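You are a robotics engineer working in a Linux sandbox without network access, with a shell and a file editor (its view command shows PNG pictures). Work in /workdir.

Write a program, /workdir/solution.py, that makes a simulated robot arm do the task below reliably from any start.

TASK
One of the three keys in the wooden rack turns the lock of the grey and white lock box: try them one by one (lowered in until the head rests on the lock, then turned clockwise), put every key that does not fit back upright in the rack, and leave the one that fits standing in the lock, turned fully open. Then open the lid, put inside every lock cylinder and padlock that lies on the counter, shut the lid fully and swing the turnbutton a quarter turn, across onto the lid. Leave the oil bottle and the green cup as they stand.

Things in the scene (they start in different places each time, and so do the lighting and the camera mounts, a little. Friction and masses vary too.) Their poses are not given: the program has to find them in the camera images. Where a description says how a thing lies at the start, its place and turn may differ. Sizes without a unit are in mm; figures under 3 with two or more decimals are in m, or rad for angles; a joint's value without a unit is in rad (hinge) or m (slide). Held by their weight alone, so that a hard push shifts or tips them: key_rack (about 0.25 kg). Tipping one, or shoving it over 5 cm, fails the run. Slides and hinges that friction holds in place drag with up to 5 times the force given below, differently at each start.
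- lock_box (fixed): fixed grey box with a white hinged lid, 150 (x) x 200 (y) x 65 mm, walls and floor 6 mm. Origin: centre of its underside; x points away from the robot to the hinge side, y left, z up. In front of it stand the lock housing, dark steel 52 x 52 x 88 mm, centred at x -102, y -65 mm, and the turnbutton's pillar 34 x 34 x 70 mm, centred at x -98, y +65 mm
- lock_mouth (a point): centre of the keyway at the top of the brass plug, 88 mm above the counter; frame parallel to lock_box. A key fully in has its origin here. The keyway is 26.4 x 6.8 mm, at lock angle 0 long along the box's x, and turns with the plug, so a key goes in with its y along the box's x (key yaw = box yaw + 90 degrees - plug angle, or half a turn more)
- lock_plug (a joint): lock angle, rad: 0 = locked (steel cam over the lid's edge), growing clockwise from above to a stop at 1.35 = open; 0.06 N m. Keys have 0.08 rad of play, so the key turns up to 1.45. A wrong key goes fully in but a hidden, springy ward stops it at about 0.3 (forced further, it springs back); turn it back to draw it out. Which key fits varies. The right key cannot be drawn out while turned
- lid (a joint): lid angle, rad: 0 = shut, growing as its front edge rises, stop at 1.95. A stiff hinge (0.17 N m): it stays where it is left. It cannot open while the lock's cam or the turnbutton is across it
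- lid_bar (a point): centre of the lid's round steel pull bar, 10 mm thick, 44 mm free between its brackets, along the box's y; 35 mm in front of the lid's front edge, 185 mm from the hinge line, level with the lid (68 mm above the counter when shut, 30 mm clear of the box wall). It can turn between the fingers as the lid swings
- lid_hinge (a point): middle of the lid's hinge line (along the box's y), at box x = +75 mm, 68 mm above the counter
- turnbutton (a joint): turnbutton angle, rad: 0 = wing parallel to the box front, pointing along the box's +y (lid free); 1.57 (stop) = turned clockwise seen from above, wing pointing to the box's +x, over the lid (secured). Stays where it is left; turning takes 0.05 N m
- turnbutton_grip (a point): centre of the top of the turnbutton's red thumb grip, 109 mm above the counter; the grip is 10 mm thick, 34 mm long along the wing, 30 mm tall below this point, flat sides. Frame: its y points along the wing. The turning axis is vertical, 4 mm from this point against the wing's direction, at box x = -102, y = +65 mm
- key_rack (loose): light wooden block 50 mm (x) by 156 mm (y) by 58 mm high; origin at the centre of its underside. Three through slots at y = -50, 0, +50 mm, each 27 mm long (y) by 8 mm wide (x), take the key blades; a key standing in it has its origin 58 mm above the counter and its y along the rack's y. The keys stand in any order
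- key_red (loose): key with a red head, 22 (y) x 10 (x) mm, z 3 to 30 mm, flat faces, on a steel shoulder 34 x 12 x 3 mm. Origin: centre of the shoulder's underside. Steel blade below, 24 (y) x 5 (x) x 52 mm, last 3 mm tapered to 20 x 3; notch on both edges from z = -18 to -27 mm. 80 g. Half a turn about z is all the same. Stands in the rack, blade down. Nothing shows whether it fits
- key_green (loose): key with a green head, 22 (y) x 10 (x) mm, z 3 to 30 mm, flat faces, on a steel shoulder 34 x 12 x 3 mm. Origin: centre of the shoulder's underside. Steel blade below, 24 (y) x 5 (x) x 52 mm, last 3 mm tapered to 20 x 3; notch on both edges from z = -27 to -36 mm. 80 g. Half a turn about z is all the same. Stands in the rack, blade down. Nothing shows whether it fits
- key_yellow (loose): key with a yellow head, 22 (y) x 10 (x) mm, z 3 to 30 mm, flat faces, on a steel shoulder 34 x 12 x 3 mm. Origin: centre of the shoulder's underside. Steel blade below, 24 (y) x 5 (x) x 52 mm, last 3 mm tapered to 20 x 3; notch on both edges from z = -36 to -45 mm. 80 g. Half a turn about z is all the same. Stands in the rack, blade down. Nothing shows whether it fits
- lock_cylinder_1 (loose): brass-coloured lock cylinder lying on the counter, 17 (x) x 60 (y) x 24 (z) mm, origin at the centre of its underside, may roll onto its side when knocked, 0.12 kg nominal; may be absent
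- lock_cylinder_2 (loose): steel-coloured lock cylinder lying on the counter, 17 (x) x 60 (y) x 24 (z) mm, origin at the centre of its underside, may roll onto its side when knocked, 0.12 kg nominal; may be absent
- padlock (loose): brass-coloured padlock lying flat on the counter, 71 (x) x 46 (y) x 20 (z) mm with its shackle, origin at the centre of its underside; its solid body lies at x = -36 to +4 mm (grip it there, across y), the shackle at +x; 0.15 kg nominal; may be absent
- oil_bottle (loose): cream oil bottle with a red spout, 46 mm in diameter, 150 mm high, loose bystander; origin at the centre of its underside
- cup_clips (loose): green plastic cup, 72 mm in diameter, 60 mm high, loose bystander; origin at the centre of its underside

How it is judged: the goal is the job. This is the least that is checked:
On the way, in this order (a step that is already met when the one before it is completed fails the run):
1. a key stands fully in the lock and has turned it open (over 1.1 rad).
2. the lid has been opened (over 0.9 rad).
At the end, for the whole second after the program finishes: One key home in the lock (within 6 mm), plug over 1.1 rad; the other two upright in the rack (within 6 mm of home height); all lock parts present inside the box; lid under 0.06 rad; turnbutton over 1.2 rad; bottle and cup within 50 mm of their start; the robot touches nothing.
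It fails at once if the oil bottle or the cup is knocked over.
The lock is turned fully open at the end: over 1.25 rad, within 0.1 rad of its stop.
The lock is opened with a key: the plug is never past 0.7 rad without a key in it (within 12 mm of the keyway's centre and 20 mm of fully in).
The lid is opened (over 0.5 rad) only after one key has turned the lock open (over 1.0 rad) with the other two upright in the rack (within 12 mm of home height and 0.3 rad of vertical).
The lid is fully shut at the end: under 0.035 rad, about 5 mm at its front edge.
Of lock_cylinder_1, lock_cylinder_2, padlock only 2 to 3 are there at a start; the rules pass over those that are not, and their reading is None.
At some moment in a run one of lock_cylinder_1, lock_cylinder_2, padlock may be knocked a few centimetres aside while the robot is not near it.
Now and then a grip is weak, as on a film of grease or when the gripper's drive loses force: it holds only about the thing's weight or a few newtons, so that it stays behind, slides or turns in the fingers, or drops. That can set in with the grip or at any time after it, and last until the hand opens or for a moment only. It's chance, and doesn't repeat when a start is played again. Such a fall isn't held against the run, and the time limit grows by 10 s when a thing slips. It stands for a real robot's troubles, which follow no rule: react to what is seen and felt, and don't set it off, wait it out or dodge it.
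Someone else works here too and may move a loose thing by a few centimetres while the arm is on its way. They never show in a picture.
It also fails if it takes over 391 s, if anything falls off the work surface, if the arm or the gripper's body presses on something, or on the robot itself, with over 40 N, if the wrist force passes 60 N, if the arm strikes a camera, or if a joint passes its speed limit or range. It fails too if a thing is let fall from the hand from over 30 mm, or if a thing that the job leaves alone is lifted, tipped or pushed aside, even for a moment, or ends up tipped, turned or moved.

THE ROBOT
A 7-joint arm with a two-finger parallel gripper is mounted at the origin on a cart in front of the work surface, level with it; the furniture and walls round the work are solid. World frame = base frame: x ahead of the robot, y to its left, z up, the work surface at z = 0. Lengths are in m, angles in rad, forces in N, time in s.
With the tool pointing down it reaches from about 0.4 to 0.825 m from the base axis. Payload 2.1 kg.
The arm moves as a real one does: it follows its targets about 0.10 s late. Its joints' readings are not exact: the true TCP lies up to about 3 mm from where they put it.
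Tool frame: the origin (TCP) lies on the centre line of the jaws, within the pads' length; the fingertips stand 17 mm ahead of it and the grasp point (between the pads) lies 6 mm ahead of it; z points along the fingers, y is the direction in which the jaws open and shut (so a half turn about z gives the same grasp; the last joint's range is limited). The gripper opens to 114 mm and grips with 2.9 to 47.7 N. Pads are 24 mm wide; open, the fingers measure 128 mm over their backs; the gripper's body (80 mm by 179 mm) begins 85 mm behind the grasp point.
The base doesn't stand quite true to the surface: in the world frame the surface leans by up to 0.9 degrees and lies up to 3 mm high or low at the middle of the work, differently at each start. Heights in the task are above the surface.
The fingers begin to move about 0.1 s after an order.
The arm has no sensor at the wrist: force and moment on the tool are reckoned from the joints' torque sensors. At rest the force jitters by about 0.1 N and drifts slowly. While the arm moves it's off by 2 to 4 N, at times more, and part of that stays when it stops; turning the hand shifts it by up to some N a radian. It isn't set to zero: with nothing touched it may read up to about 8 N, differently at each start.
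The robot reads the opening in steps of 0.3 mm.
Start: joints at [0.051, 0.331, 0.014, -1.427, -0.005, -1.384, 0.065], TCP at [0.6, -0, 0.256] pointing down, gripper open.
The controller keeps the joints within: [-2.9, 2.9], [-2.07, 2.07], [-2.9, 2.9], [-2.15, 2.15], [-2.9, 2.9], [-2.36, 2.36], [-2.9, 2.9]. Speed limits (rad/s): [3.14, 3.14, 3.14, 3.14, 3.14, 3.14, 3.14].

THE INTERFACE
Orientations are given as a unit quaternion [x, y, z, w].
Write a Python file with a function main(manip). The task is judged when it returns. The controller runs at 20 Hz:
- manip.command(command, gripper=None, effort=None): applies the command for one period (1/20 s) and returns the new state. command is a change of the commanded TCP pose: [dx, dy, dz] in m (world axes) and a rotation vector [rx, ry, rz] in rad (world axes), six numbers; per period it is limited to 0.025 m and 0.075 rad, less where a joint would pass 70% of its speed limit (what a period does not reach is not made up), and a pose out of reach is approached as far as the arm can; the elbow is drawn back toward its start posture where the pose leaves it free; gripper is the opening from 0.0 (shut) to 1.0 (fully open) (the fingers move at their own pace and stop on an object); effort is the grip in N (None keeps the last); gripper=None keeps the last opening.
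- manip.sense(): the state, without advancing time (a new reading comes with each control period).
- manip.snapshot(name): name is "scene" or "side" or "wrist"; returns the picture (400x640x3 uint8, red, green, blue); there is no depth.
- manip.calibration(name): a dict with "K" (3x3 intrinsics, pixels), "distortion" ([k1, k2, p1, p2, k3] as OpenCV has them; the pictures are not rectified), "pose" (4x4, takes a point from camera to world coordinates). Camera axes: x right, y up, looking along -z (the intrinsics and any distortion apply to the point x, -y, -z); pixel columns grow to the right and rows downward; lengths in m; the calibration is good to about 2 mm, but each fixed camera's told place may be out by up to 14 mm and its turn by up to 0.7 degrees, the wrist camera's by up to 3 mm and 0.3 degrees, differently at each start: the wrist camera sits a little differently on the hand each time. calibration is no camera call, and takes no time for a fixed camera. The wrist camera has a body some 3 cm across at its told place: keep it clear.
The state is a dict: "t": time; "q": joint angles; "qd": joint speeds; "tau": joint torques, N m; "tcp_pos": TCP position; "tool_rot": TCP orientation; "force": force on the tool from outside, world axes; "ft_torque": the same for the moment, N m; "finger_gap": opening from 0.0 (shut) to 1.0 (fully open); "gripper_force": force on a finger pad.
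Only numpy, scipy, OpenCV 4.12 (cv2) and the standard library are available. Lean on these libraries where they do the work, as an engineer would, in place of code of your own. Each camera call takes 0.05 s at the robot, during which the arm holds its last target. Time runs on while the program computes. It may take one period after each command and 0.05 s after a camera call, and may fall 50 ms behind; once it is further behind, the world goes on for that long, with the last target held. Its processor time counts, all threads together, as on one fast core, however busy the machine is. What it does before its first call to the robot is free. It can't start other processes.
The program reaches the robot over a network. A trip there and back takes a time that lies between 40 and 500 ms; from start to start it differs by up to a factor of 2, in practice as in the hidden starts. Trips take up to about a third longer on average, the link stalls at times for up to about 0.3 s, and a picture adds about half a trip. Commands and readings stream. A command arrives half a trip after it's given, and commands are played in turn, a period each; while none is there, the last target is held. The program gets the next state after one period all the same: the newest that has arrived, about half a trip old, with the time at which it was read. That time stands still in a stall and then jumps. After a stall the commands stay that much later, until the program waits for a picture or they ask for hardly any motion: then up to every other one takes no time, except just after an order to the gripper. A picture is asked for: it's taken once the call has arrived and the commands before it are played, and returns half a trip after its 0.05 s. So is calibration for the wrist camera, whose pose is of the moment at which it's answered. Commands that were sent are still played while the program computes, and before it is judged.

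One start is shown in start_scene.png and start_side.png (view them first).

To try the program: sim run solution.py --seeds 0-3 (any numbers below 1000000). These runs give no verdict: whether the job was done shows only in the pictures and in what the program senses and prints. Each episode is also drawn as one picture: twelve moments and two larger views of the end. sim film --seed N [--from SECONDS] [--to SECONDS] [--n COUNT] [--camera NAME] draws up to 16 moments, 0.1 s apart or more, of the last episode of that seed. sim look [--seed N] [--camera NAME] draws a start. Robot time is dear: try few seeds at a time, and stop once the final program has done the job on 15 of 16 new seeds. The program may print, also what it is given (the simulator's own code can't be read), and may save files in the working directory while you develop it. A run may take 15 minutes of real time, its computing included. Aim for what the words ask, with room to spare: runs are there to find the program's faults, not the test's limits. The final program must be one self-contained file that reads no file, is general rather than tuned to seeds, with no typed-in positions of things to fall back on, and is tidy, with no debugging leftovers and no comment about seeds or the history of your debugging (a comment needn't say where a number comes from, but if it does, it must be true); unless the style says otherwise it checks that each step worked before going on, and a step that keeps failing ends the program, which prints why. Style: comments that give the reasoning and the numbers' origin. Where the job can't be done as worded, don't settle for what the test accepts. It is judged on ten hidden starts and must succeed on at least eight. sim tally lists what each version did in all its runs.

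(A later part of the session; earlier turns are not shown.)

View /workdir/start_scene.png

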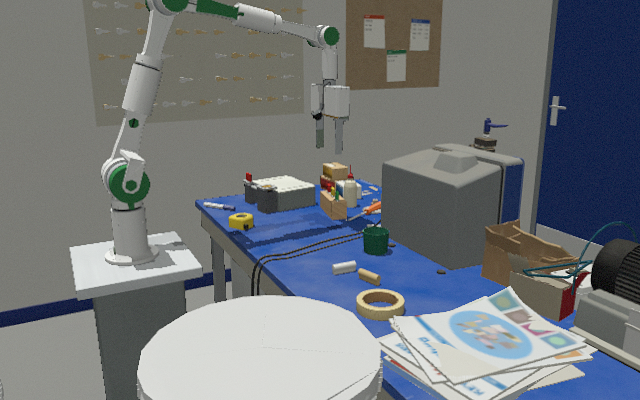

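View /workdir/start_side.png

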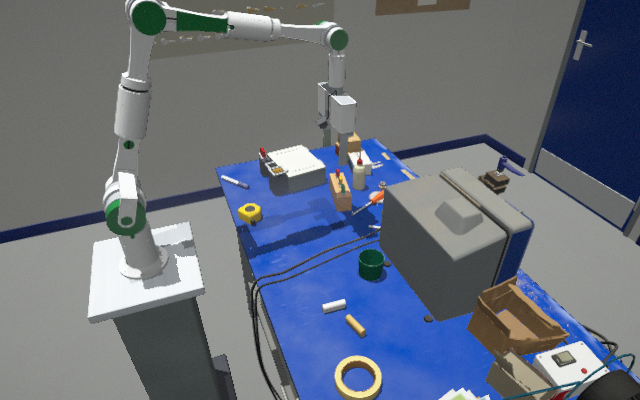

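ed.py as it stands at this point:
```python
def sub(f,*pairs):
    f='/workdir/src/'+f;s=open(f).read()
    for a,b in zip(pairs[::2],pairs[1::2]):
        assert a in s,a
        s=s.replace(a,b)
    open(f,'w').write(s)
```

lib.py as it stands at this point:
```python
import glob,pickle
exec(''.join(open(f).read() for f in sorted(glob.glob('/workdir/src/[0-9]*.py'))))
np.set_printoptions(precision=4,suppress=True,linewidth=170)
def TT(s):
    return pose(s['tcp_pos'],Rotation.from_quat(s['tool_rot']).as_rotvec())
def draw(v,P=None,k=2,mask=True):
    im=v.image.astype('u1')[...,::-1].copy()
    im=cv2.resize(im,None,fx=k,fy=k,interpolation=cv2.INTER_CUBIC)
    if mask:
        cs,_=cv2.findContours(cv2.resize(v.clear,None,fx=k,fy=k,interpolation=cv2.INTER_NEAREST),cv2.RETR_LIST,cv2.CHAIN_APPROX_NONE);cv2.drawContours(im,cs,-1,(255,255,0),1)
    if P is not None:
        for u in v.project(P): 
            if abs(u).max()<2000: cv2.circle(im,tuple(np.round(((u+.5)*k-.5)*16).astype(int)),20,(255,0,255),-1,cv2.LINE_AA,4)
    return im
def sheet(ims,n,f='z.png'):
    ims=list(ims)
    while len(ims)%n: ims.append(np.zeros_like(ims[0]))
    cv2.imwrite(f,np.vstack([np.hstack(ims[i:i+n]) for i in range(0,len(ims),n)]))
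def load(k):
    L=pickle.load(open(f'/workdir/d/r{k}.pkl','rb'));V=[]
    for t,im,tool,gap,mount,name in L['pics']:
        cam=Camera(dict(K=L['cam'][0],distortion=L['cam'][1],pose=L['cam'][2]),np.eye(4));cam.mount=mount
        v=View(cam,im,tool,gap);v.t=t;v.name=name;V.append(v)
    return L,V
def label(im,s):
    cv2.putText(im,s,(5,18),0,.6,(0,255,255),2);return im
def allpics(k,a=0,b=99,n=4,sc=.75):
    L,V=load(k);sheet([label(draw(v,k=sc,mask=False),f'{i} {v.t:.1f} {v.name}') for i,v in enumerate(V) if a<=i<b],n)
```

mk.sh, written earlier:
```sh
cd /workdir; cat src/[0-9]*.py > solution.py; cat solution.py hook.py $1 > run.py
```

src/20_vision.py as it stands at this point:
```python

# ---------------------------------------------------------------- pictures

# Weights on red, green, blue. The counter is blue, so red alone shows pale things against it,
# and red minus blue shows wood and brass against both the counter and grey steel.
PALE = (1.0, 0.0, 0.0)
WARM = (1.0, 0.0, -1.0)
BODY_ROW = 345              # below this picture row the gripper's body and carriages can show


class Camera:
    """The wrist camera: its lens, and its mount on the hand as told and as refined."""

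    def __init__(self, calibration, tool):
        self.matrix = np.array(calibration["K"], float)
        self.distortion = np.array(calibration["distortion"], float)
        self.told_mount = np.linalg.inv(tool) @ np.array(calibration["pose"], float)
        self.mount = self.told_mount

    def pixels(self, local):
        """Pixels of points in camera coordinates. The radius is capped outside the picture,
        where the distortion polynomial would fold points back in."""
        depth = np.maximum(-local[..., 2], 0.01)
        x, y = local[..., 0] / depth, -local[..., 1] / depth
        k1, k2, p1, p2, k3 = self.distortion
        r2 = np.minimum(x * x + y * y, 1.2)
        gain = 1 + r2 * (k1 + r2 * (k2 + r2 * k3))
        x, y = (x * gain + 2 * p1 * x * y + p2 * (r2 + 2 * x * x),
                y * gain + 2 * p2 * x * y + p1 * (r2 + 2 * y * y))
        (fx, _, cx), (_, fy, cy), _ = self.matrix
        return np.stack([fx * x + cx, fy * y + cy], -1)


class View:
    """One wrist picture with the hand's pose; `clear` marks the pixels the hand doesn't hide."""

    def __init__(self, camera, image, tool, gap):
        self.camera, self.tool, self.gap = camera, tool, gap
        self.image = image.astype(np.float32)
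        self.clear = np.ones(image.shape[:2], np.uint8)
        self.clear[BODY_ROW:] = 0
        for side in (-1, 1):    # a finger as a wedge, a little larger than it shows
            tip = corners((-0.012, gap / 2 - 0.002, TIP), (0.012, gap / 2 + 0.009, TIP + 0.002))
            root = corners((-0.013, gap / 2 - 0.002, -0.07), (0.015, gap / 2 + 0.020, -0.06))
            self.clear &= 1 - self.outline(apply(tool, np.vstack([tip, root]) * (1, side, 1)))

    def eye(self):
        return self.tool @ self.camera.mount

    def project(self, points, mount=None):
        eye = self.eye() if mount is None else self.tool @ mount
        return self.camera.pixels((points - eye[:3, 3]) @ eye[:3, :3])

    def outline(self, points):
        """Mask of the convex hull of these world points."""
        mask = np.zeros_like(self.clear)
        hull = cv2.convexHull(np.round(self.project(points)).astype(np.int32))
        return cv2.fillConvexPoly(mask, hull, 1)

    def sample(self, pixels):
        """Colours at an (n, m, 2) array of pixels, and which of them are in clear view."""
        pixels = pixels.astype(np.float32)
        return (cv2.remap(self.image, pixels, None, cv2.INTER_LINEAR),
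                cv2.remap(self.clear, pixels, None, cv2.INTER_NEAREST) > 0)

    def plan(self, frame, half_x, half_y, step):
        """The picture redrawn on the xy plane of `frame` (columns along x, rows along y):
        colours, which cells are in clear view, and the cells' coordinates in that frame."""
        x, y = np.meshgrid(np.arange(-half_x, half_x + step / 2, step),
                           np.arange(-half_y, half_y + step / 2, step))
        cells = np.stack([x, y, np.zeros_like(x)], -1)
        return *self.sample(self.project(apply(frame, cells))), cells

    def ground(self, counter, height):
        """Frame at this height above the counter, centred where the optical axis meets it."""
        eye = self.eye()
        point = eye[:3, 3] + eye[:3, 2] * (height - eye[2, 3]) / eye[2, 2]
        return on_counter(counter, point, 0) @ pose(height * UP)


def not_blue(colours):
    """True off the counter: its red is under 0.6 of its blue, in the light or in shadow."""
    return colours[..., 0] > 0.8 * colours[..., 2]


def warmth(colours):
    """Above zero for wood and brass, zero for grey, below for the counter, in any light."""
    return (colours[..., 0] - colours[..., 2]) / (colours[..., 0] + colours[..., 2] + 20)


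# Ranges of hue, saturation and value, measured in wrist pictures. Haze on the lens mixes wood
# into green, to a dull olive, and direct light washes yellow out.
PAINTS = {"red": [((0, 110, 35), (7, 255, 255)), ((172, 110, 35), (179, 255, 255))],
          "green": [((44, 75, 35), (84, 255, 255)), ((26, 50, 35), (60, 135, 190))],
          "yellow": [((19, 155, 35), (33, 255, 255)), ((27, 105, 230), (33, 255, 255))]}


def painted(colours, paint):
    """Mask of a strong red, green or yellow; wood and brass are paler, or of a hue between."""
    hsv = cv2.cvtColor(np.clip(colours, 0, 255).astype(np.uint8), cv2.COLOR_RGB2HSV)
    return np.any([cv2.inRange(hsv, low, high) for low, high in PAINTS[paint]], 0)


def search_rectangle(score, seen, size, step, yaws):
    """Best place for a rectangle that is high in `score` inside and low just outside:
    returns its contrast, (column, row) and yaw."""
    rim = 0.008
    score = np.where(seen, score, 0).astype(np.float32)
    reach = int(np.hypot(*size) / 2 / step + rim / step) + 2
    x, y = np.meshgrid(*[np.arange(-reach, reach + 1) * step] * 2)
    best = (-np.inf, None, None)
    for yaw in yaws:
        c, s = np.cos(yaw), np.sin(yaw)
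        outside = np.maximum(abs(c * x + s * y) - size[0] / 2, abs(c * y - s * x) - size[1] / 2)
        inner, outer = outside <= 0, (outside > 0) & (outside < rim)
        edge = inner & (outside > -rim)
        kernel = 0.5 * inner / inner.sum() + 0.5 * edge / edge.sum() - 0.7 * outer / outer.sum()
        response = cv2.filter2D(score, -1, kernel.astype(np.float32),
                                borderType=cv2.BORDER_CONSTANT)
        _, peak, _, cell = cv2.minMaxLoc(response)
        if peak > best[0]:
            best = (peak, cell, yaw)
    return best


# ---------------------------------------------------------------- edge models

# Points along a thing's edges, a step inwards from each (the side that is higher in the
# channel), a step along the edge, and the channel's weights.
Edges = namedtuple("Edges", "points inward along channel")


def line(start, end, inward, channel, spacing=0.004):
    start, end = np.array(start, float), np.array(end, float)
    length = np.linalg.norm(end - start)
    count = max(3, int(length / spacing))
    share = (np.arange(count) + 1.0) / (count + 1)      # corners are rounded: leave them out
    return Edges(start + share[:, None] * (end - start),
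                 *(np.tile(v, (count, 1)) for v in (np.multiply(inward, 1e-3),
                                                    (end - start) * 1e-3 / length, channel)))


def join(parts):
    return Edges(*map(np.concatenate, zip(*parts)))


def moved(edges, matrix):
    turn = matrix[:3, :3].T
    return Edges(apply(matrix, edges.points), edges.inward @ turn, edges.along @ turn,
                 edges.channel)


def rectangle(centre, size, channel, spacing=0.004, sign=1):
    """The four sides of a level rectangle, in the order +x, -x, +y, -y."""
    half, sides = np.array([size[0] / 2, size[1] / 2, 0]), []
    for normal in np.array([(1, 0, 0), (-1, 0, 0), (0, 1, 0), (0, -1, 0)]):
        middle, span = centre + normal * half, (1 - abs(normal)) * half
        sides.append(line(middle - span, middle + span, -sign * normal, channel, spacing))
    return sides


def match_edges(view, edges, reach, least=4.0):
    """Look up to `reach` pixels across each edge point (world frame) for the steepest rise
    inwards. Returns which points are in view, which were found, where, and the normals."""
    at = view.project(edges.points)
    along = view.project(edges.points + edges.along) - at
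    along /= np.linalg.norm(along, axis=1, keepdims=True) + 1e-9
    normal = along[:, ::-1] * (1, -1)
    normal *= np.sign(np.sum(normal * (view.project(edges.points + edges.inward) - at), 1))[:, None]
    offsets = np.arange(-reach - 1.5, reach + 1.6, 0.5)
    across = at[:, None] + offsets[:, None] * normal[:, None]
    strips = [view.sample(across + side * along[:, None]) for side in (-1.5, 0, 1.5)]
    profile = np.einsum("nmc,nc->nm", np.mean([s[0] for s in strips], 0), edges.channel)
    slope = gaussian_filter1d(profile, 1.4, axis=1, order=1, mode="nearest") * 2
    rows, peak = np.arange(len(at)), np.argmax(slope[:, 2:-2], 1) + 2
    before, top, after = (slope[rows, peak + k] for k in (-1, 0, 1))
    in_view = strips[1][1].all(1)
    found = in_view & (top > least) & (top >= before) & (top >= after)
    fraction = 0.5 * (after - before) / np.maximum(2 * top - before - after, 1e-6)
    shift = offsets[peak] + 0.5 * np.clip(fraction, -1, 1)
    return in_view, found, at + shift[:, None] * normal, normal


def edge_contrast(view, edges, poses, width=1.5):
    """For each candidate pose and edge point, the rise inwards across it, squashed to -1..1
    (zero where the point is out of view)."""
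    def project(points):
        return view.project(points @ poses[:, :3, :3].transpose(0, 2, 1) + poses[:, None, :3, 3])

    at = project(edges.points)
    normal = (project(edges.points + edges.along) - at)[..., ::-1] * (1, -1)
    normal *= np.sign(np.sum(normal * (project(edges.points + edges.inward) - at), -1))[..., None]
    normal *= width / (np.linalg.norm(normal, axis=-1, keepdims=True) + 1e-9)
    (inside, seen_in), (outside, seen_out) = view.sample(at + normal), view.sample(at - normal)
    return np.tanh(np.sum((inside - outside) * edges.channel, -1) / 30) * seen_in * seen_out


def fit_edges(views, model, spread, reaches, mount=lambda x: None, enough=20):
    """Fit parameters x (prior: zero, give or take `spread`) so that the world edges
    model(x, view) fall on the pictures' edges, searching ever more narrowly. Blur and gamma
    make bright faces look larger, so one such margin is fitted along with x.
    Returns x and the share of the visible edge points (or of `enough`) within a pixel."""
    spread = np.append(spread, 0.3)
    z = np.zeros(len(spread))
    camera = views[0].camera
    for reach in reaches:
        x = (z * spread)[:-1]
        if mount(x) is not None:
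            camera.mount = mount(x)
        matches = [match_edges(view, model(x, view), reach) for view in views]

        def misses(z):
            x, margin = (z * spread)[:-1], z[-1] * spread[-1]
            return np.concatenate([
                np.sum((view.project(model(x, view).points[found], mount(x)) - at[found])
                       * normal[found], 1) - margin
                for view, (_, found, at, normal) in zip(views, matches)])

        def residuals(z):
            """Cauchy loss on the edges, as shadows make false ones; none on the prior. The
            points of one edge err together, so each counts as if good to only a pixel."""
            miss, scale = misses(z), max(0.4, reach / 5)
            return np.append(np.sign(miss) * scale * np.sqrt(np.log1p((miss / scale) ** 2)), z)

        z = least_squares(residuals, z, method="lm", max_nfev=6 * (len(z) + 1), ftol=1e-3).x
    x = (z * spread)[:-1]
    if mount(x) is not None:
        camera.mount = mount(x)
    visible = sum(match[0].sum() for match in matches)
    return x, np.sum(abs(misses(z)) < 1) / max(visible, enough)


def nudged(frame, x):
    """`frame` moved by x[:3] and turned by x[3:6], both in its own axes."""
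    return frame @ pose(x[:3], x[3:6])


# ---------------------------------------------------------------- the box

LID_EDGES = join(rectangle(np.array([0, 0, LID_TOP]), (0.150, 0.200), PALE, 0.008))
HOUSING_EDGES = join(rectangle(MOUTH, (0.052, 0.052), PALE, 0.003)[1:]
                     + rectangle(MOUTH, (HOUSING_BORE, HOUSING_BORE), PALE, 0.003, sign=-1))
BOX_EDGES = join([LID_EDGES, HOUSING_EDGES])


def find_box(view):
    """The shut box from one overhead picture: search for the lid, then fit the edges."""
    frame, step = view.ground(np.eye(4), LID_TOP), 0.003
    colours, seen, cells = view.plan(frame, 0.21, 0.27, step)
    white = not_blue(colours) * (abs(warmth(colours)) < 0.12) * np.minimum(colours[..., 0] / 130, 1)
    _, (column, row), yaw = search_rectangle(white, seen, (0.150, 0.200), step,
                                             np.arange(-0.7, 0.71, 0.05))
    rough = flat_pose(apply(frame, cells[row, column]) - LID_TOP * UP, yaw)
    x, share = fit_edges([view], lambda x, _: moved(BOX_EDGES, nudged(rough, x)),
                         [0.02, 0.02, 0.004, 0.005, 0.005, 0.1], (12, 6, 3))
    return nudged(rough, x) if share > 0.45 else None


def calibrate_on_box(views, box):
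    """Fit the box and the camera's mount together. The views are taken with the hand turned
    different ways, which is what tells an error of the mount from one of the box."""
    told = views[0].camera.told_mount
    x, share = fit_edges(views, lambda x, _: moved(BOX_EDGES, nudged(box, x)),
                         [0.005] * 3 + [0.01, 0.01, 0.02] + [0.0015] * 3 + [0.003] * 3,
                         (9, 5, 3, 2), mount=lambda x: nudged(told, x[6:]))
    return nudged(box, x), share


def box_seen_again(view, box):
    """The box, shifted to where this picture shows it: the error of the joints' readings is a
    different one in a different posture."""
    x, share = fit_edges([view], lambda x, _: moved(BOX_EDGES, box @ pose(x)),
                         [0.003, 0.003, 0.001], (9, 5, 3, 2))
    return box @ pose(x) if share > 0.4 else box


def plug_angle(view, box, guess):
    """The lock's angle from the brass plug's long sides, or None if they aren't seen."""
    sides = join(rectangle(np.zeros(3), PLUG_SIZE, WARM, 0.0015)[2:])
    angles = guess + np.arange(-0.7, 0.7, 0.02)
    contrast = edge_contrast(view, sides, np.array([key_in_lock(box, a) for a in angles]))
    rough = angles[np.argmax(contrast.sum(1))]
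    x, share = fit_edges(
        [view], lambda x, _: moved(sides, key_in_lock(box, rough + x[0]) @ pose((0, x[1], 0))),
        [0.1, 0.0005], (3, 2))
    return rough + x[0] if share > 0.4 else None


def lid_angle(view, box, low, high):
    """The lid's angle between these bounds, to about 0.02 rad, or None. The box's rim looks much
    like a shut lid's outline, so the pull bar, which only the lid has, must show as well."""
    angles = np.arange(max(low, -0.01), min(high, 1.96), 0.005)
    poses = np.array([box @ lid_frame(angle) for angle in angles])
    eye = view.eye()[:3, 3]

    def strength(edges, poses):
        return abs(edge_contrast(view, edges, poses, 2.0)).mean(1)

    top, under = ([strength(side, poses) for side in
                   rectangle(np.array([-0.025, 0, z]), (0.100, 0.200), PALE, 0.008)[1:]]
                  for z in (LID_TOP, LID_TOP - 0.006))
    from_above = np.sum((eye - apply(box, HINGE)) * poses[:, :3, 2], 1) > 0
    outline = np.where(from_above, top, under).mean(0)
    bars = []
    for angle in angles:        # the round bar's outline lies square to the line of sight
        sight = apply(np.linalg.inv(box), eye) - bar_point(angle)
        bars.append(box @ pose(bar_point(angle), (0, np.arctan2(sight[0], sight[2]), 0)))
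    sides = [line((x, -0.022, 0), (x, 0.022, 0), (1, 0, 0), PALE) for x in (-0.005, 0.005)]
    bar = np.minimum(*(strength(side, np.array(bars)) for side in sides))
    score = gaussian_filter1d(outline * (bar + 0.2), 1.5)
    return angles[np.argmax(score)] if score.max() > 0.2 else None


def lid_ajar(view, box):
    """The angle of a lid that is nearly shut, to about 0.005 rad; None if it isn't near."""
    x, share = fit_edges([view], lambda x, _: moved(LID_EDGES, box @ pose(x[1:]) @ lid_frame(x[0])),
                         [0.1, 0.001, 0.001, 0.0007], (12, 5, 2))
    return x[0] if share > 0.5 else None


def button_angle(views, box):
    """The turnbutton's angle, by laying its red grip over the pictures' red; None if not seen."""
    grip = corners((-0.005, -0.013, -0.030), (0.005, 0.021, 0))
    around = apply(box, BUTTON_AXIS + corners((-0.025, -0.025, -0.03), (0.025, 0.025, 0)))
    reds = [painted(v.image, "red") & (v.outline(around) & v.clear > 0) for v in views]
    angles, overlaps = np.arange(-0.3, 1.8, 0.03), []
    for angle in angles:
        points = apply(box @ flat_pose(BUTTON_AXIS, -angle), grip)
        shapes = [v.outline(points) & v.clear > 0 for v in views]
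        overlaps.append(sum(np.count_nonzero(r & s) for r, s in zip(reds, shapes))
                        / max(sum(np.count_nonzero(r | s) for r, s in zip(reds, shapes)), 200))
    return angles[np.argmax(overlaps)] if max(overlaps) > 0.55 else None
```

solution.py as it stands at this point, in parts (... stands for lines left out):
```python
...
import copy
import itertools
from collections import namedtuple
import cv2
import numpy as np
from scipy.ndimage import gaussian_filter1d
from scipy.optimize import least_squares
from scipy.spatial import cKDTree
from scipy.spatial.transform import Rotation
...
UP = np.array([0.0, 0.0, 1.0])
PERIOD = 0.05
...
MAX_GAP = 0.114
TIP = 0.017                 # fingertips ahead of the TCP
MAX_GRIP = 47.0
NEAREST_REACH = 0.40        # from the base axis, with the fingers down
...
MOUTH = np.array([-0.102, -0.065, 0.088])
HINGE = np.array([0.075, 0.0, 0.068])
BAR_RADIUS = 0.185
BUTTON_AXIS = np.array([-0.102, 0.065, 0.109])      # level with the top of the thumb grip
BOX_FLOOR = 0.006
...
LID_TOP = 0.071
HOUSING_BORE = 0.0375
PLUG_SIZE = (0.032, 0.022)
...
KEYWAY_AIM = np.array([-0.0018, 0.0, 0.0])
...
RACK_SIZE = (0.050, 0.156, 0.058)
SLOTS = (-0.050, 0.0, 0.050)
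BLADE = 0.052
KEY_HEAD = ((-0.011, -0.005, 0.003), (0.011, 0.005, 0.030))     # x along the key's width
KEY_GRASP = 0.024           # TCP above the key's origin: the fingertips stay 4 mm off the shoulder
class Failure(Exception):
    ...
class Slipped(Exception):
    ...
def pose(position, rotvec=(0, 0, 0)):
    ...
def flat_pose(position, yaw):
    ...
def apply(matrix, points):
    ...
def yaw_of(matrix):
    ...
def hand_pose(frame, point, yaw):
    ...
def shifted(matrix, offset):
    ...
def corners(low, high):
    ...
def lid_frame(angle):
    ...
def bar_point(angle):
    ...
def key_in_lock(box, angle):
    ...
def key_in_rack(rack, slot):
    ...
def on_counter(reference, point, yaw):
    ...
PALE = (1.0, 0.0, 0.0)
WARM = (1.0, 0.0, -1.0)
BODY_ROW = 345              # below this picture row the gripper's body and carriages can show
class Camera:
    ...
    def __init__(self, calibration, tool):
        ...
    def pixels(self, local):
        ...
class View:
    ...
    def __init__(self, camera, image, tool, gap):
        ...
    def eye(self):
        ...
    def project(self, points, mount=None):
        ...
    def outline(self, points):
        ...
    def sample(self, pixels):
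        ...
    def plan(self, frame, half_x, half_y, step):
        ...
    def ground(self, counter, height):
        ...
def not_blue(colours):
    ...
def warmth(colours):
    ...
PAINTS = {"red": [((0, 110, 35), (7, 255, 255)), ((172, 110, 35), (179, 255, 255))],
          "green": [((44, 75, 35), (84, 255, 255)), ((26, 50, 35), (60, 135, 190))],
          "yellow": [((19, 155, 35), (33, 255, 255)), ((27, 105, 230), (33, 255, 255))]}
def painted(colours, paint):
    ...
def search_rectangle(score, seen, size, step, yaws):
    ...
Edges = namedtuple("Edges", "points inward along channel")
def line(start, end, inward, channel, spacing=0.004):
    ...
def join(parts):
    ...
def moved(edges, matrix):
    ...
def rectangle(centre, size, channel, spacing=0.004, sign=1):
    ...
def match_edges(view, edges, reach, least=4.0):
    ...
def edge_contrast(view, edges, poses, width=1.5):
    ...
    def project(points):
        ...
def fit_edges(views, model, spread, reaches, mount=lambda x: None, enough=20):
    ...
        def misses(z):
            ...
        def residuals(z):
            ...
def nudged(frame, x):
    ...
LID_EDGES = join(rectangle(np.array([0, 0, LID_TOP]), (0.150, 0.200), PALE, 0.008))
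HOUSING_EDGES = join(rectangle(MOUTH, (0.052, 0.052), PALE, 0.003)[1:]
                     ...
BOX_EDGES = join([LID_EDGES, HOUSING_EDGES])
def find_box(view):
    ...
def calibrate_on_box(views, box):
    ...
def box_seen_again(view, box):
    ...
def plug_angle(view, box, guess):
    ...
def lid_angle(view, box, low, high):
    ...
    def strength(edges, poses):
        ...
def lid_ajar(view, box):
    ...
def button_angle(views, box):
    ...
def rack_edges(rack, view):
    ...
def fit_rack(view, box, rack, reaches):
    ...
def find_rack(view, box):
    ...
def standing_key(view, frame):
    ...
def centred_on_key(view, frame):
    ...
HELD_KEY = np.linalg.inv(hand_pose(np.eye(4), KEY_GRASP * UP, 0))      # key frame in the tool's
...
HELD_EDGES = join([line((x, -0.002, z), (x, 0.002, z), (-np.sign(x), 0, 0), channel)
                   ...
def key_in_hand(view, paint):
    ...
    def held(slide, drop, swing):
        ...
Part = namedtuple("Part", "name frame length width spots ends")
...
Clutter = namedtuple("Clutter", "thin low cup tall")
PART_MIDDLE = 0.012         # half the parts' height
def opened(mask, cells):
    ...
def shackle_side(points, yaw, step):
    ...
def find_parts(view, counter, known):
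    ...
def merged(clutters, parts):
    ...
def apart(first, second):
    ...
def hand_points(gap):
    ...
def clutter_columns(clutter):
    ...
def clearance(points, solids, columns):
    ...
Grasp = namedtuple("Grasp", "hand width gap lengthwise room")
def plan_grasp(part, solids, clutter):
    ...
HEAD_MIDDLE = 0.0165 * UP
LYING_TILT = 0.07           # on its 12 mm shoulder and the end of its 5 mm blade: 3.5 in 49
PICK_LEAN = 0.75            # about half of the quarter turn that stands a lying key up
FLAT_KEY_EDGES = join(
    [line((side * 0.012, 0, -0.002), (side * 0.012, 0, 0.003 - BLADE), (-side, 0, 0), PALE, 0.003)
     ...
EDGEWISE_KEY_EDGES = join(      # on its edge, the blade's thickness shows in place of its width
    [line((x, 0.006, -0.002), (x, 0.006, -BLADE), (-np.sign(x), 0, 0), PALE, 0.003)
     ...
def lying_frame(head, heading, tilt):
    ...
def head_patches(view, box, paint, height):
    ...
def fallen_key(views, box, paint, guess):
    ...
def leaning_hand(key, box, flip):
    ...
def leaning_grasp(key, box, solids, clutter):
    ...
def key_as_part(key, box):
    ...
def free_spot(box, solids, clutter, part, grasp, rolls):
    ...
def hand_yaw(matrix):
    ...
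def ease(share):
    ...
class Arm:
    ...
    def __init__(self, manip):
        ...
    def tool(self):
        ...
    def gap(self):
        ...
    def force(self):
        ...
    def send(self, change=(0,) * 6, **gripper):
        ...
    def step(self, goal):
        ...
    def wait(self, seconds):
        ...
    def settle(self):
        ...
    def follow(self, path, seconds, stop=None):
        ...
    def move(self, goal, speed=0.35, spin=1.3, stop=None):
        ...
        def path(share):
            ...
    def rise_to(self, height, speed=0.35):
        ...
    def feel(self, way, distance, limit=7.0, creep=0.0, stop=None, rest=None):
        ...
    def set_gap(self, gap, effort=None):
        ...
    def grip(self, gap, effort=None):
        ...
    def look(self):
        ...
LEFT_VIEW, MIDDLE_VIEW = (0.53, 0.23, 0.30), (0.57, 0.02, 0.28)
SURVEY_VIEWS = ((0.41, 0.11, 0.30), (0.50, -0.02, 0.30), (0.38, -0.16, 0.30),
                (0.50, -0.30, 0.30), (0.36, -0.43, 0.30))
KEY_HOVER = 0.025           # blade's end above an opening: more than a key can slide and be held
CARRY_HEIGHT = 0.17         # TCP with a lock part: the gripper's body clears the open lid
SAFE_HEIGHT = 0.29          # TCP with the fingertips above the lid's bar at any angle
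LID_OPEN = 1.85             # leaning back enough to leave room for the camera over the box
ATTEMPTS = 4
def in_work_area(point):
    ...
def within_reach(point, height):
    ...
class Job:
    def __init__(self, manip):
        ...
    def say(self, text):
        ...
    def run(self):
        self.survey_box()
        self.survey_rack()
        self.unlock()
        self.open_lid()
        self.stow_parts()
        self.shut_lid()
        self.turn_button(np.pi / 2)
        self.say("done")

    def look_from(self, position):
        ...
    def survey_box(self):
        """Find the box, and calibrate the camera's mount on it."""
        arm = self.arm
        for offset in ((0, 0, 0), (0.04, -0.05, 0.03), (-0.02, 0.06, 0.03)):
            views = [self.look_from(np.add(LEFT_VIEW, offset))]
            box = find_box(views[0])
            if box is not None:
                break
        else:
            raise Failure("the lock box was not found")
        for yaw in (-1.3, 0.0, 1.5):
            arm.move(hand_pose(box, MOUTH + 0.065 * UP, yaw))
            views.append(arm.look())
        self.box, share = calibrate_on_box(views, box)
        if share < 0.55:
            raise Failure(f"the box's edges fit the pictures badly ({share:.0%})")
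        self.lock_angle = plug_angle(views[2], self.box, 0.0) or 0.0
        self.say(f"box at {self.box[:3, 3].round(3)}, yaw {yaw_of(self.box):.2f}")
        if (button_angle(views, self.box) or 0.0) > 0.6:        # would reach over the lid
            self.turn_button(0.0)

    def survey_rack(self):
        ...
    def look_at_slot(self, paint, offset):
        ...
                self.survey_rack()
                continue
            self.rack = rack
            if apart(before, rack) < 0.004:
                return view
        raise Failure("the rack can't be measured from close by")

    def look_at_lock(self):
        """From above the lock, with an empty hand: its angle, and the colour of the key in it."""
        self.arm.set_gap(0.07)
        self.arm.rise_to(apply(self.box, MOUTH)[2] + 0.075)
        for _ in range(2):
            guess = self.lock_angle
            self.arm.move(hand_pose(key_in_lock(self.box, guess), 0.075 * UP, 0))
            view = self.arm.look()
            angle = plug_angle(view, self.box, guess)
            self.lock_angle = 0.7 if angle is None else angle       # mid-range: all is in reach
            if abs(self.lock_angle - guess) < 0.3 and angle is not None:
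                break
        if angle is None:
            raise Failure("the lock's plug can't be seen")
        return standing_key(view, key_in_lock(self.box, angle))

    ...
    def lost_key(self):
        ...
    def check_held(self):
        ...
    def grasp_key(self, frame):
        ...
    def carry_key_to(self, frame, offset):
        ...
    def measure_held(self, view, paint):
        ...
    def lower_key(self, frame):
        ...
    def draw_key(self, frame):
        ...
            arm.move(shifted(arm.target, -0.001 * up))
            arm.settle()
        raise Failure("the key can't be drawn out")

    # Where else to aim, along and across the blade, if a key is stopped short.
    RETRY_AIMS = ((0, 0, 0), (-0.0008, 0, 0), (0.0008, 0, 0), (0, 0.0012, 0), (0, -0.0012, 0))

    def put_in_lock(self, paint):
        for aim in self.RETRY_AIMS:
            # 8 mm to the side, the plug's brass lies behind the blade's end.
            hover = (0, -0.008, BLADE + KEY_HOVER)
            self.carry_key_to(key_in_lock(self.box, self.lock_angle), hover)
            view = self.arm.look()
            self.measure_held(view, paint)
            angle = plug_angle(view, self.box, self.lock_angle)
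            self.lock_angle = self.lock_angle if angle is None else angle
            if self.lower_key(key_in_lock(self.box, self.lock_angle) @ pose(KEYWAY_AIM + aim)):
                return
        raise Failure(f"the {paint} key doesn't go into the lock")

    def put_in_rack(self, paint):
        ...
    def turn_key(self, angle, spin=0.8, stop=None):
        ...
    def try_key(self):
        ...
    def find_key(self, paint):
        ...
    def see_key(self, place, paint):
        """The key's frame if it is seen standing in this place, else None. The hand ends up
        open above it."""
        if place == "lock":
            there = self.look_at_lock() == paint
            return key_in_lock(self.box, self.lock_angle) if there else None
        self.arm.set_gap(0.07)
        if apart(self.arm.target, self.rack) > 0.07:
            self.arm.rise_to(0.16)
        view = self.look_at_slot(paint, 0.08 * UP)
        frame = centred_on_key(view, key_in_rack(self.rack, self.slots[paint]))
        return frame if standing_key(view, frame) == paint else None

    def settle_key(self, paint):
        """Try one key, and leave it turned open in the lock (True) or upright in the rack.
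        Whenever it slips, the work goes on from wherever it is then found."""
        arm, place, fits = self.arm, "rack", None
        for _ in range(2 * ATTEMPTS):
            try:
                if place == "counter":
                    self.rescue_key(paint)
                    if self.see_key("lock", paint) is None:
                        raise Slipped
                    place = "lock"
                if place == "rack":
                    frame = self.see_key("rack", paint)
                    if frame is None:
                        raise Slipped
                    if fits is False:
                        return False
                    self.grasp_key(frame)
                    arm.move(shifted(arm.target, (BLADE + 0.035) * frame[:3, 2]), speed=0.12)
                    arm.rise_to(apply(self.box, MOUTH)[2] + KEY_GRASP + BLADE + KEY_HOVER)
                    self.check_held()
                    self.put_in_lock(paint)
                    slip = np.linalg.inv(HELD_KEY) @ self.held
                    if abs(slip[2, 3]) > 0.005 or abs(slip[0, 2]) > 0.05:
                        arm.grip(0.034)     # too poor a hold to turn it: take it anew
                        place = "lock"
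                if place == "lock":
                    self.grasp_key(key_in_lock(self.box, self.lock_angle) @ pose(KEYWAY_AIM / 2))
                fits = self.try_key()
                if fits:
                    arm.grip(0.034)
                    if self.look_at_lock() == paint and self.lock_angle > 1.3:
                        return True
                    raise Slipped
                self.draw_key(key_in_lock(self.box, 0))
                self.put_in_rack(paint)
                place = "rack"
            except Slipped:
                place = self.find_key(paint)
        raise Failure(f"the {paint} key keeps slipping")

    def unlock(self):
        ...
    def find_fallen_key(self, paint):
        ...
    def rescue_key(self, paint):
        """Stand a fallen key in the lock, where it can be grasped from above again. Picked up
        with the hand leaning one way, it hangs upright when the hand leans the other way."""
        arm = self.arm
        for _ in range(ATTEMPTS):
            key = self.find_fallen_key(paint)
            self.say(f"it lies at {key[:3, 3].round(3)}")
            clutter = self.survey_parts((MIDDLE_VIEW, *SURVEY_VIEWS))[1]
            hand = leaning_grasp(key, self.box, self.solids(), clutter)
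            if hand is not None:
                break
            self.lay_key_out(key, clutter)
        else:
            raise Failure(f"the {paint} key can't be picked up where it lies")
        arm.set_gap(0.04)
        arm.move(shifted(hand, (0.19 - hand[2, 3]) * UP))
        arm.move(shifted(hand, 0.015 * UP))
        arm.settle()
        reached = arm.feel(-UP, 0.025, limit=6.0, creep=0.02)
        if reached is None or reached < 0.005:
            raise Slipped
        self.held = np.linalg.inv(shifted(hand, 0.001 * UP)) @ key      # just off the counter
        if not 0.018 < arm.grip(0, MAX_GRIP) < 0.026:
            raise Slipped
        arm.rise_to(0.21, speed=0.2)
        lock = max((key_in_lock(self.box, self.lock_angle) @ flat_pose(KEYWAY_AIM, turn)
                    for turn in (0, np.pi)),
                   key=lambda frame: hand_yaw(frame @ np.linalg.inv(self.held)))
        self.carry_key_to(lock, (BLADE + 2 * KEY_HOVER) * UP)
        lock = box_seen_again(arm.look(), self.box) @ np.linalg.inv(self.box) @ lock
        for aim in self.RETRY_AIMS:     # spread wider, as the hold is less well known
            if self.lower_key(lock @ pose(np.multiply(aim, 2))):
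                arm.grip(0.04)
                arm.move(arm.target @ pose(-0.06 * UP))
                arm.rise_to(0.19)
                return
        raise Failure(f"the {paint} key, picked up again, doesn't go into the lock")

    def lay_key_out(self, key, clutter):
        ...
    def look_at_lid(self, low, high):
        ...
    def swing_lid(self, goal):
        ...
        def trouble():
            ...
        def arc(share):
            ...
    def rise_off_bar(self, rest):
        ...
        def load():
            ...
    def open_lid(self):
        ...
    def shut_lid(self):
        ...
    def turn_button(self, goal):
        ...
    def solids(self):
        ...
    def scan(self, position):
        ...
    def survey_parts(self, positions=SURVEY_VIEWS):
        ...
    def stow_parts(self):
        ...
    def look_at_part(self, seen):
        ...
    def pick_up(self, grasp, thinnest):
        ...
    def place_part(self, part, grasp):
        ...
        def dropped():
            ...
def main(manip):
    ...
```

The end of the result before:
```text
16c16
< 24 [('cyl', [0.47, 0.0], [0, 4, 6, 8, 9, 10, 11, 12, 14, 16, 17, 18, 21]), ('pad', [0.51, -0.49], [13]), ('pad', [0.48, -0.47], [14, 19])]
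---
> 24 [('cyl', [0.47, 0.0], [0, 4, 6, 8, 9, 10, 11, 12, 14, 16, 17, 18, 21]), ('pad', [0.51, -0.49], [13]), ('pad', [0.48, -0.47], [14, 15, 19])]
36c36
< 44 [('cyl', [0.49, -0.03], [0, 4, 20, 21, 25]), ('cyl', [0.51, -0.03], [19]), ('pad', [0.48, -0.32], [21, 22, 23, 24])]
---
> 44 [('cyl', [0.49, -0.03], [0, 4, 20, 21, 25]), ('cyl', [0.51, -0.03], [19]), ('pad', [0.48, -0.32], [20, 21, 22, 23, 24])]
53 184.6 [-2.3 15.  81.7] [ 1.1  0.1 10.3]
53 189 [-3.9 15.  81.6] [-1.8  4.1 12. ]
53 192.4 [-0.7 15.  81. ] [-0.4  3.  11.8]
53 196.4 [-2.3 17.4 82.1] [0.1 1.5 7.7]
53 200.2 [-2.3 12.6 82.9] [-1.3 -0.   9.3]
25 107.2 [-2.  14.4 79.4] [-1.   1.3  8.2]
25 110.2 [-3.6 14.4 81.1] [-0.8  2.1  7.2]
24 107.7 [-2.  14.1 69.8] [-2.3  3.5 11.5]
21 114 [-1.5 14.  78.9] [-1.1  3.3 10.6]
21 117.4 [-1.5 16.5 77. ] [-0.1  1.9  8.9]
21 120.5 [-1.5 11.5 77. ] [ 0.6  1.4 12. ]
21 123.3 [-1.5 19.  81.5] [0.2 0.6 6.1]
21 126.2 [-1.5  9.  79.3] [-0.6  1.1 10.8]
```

```bash
cd /workdir && python3 - <<'EOF'
from ed import sub
sub('60_job.py','''        for aim in self.RETRY_AIMS:     # spread wider, as the hold is less well known
            if self.lower_key(lock @ pose(np.multiply(aim, 2))):''','''        # This hold is less well known, mostly along the keyway: search it in steps of its play.
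        for along, across in ((0, 0), (1, 0), (-1, 0), (2, 0), (-2, 0), (3, 0), (-3, 0),
                              (0, 2), (0, -2)):
            if self.lower_key(lock @ pose(0.0015 * np.array([along, across, 0]))):''')
EOF
sh mk.sh; awk 'length>100' solution.py; sim run run.py --seeds 102,106,13,25
```

```text
seed 102: ran (239.35 s, 0.93 s of it while the program computed)
  peaks (forces smoothed over 0.04 s; joint_speed as a share of its limit): {'wrist_N': 23.12, 'joint_speed': 0.56}; upsets: ['padlock knocked at 11.6 s', 'lock_cylinder_2 was moved 26 mm at 145.5 s']
  printed:
    [ 13.1 s] box at [ 0.56   0.291 -0.002], yaw -0.08
    [ 17.1 s] rack at [ 0.499  0.02  -0.004], yaw -0.22
            feel lower_key 34.0 dist 67.0 59.4
            feel lower_key 50.1 dist 67.0 58.5
    [ 52.8 s] the red key doesn't fit and is back in the rack
            feel lower_key 68.7 dist 67.0 59.6
            feel lower_key 85.0 dist 67.0 59.7
    [ 87.5 s] the green key doesn't fit and is back in the rack
            feel lower_key 103.5 dist 67.0 59.6
    [112.4 s] the yellow key fits: lock open at 1.35 rad
    [129.4 s] lid open
    [144.7 s] on the counter: cylinder, padlock
    [148.4 s] picking the cylinder at [ 0.376 -0.356]
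            feel pick_up 156.1 dist 40.0 28.8
            feel place_part 166.9 dist 43.0 30.0
    [172.5 s] picking the padlock at [0.455 0.068]
            feel pick_up 177.4 dist 40.0 30.4
            feel place_part 185.0 dist 43.0 33.2
    [200.7 s] on the counter: nothing
            feel shut_lid 219.4 dist 18.0 16.6
    [224.8 s] lid shut (-0.007 rad)
    [227.2 s] turnbutton at 0.30 rad
    [237.8 s] turnbutton at 1.62 rad
    [237.8 s] done
    log 57
seed 106: ran (195.7 s, 0.49 s of it while the program computed)
  peaks (forces smoothed over 0.04 s; joint_speed as a share of its limit): {'wrist_N': 21.95, 'joint_speed': 0.56}; upsets: ['lock_cylinder_1 knocked at 48.2 s']
  printed:
    [ 12.8 s] box at [0.54  0.335 0.003], yaw -0.01
    [ 16.7 s] rack at [0.602 0.076 0.001], yaw -0.27
            feel lower_key 32.4 dist 67.0 59.0
            feel lower_key 47.8 dist 67.0 60.0
    [ 50.1 s] the green key doesn't fit and is back in the rack
            feel lower_key 66.7 dist 67.0 61.2
    [ 76.4 s] the yellow key fits: lock open at 1.36 rad
    [ 92.8 s] lid open
    [107.2 s] on the counter: padlock, cylinder, cylinder
    [109.1 s] picking the padlock at [ 0.451 -0.291]
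            feel pick_up 114.4 dist 40.0 32.8
            feel place_part 125.1 dist 43.0 35.7
    [132.6 s] picking the cylinder at [ 0.371 -0.347]
            feel pick_up 137.8 dist 40.0 32.1
            feel place_part 149.4 dist 43.0 34.0
    [154.8 s] picking the cylinder at [ 0.517 -0.005]
            feel pick_up 160.7 dist 40.0 32.4
            feel place_part 169.2 dist 43.0 34.5
            feel shut_lid 187.1 dist 18.0 13.8
    [192.2 s] lid shut (-0.012 rad)
    [194.2 s] giving up: the turnbutton can't be seen
    log 55
seed 13: ran (225.55 s, 0.42 s of it while the program computed)
  peaks (forces smoothed over 0.04 s; joint_speed as a share of its limit): {'wrist_N': 25.47, 'joint_speed': 0.51}; upsets: ['lock_cylinder_1 knocked at 53.4 s', 'lock_cylinder_1 was moved 32 mm at 117.3 s']
  printed:
    [ 13.5 s] box at [0.54  0.292 0.002], yaw -0.09
    [ 17.6 s] rack at [0.661 0.043 0.001], yaw 0.09
            feel lower_key 36.5 dist 67.0 57.7
            feel lower_key 55.2 dist 67.0 59.9
    [ 57.9 s] the green key doesn't fit and is back in the rack
            feel lower_key 75.8 dist 67.0 56.9
    [ 84.2 s] the red key fits: lock open at 1.36 rad
    [101.5 s] lid open
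    [116.2 s] on the counter: padlock, cylinder, cylinder
    [118.5 s] picking the padlock at [ 0.456 -0.352]
            feel pick_up 124.7 dist 40.0 32.4
            feel place_part 136.3 dist 43.0 34.8
    [144.8 s] picking the cylinder at [ 0.507 -0.262]
            feel pick_up 152.9 dist 40.0 32.0
            feel place_part 164.6 dist 43.0 34.6
    [170.5 s] picking the cylinder at [ 0.491 -0.027]
            feel pick_up 176.5 dist 40.0 33.6
            feel place_part 185.6 dist 43.0 36.5
            feel shut_lid 204.7 dist 18.0 6.7
    [210.2 s] lid shut (-0.005 rad)
    [212.8 s] turnbutton at 0.33 rad
    [224.0 s] turnbutton at 1.59 rad
    [224.0 s] done
    log 58
seed 25: ran (196.51 s, 0.55 s of it while the program computed)
  peaks (forces smoothed over 0.04 s; joint_speed as a share of its limit): {'wrist_N': 24.55, 'joint_speed': 0.58}
  printed:
    [ 12.7 s] box at [ 0.528  0.288 -0.001], yaw -0.05
    [ 16.2 s] rack at [ 0.615 -0.053 -0.001], yaw -0.10
            feel lower_key 30.9 dist 67.0 58.7
            feel lower_key 45.0 dist 67.0 57.9
    [ 47.4 s] the red key doesn't fit and is back in the rack
            feel lower_key 61.8 dist 67.0 59.4
    [ 70.0 s] the yellow key fits: lock open at 1.36 rad
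    [ 85.9 s] lid open
    [ 98.9 s] on the counter: cylinder, cylinder, padlock
    [100.7 s] picking the cylinder at [ 0.447 -0.342]
            feel pick_up 105.4 dist 40.0 31.5
            feel place_part 116.3 dist 43.0 35.3
    [124.2 s] picking the cylinder at [ 0.332 -0.377]
            feel pick_up 130.8 dist 40.0 30.9
            feel place_part 140.8 dist 43.0 33.1
    [145.8 s] picking the padlock at [ 0.523 -0.082]
            feel pick_up 151.2 dist 40.0 30.8
            feel place_part 159.4 dist 43.0 29.9
            feel shut_lid 176.7 dist 18.0 7.3
    [182.0 s] lid shut (-0.008 rad)
    [184.4 s] turnbutton at 0.12 rad
    [195.1 s] turnbutton at 1.62 rad
    [195.1 s] done
    log 56
seed 13 drawn, picture: /workdir/pics/film_71_13.png
seed 25 drawn, picture: /workdir/pics/film_71_25.png
seed 102 drawn, picture: /workdir/pics/film_71_102.png
seed 106 drawn, picture: /workdir/pics/film_71_106.png
4 run
```

```bash
cd /workdir && cat > t32.py <<'EOF'
from lib import *
src=open('src/20_vision.py').read().replace("return angles[np.argmax(overlaps)] if max(overlaps) > 0.55 else None","return round(angles[np.argmax(overlaps)],2),round(max(overlaps),2)").replace("return x[0] if share > 0.5 else None","return round(x[0],3),round(share,2)").replace("return rough + x[0] if share > 0.4 else None","return round(rough + x[0],2),round(share,2)")
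exec(src[src.index('def plug_angle'):])
for k in range(38,59):
    L,V=load(k)
    for v in V[1:4]: v.camera=V[0].camera
    b=find_box(V[0]);b,sh=calibrate_on_box(V[:4],b)
    print(k,'box %.2f'%sh,'btn',[tuple(map(float,button_angle([v],b))) for v in V if v.name=='turn_button'],'lid',[tuple(map(float,lid_ajar(v,b))) for v in V if v.name=='shut_lid'],'plug',[float(plug_angle(v,b,1.35 if v.name=='look_at_lock' else 0)[1]) for v in V if v.name in('look_at_lock','put_in_lock')])
L,V=load(55);sheet([draw(V[i],k=1) for i in (-1,-2,0)],3)
EOF
python3 t32.py
```

View /workdir/z.png

```text
38 box 0.92 btn [(0.39, 0.81), (1.53, 0.81)] lid [(-0.007, 0.93)] plug [0.88, 1.0]
39 box 0.92 btn [] lid [] plug [0.95, 1.0, 1.0, 1.0]
40 box 0.97 btn [(0.33, 0.77), (1.65, 0.75)] lid [(-0.007, 1.0)] plug [0.87, 1.0, 0.87, 1.0]
41 box 0.90 btn [(0.21, 0.8), (1.59, 0.8)] lid [(-0.01, 0.96)] plug [0.89, 1.0]
42 box 0.88 btn [(0.12, 0.8), (1.62, 0.82)] lid [(-0.003, 0.96)] plug [0.85, 0.85, 0.87, 1.0]
43 box 0.94 btn [(0.3, 0.77), (1.59, 0.81)] lid [(-0.007, 1.0)] plug [0.88, 0.88, 0.85, 1.0]
44 box 0.93 btn [(0.45, 0.77), (1.65, 0.78)] lid [(-0.008, 0.98)] plug [0.88, 0.26, 0.85, 0.88, 1.0]
45 box 0.95 btn [(0.03, 0.79), (1.59, 0.83)] lid [(-0.005, 0.98)] plug [0.85, 0.87, 0.84, 0.85, 1.0]
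46 box 0.93 btn [(0.3, 0.8), (1.59, 0.79)] lid [(-0.006, 0.96)] plug [0.88, 0.85, 1.0]
47 box 0.94 btn [(0.21, 0.79), (1.62, 0.78)] lid [(-0.005, 0.96)] plug [0.87, 0.87, 1.0]
48 box 0.89 btn [(0.24, 0.81), (1.59, 0.82)] lid [(-0.003, 0.98)] plug [1.0, 0.9, 1.0]
49 box 0.94 btn [] lid [] plug [0.1]
50 box 0.90 btn [(0.3, 0.79), (1.59, 0.82)] lid [(-0.007, 0.74)] plug [0.87, 0.87, 0.87, 1.0]
51 box 0.96 btn [(0.09, 0.8), (1.62, 0.79)] lid [(-0.009, 1.0)] plug [0.88, 1.0]
52 box 0.95 btn [(0.09, 0.78), (1.56, 0.68)] lid [(-0.005, 0.96)] plug [0.85, 1.0]
53 box 0.94 btn [] lid [] plug [0.85, 0.1]
54 box 0.90 btn [(0.24, 0.79), (1.62, 0.84)] lid [(-0.007, 0.74)] plug [0.87, 0.87, 0.12, 0.12, 0.07, 0.98, 1.0, 1.0]
55 box 0.94 btn [(0.24, 0.47)] lid [(-0.012, 0.98)] plug [0.85, 0.82, 1.0, 1.0]
56 box 0.94 btn [(0.12, 0.82), (1.62, 0.83)] lid [(-0.008, 1.0)] plug [0.9, 0.88, 1.0]
57 box 0.90 btn [(0.3, 0.79), (1.62, 0.83)] lid [(-0.007, 0.74)] plug [0.87, 0.87, 0.87, 1.0]
58 box 0.87 btn [(0.33, 0.81), (1.59, 0.84)] lid [(-0.005, 0.98)] plug [0.85, 0.82, 1.0]
```

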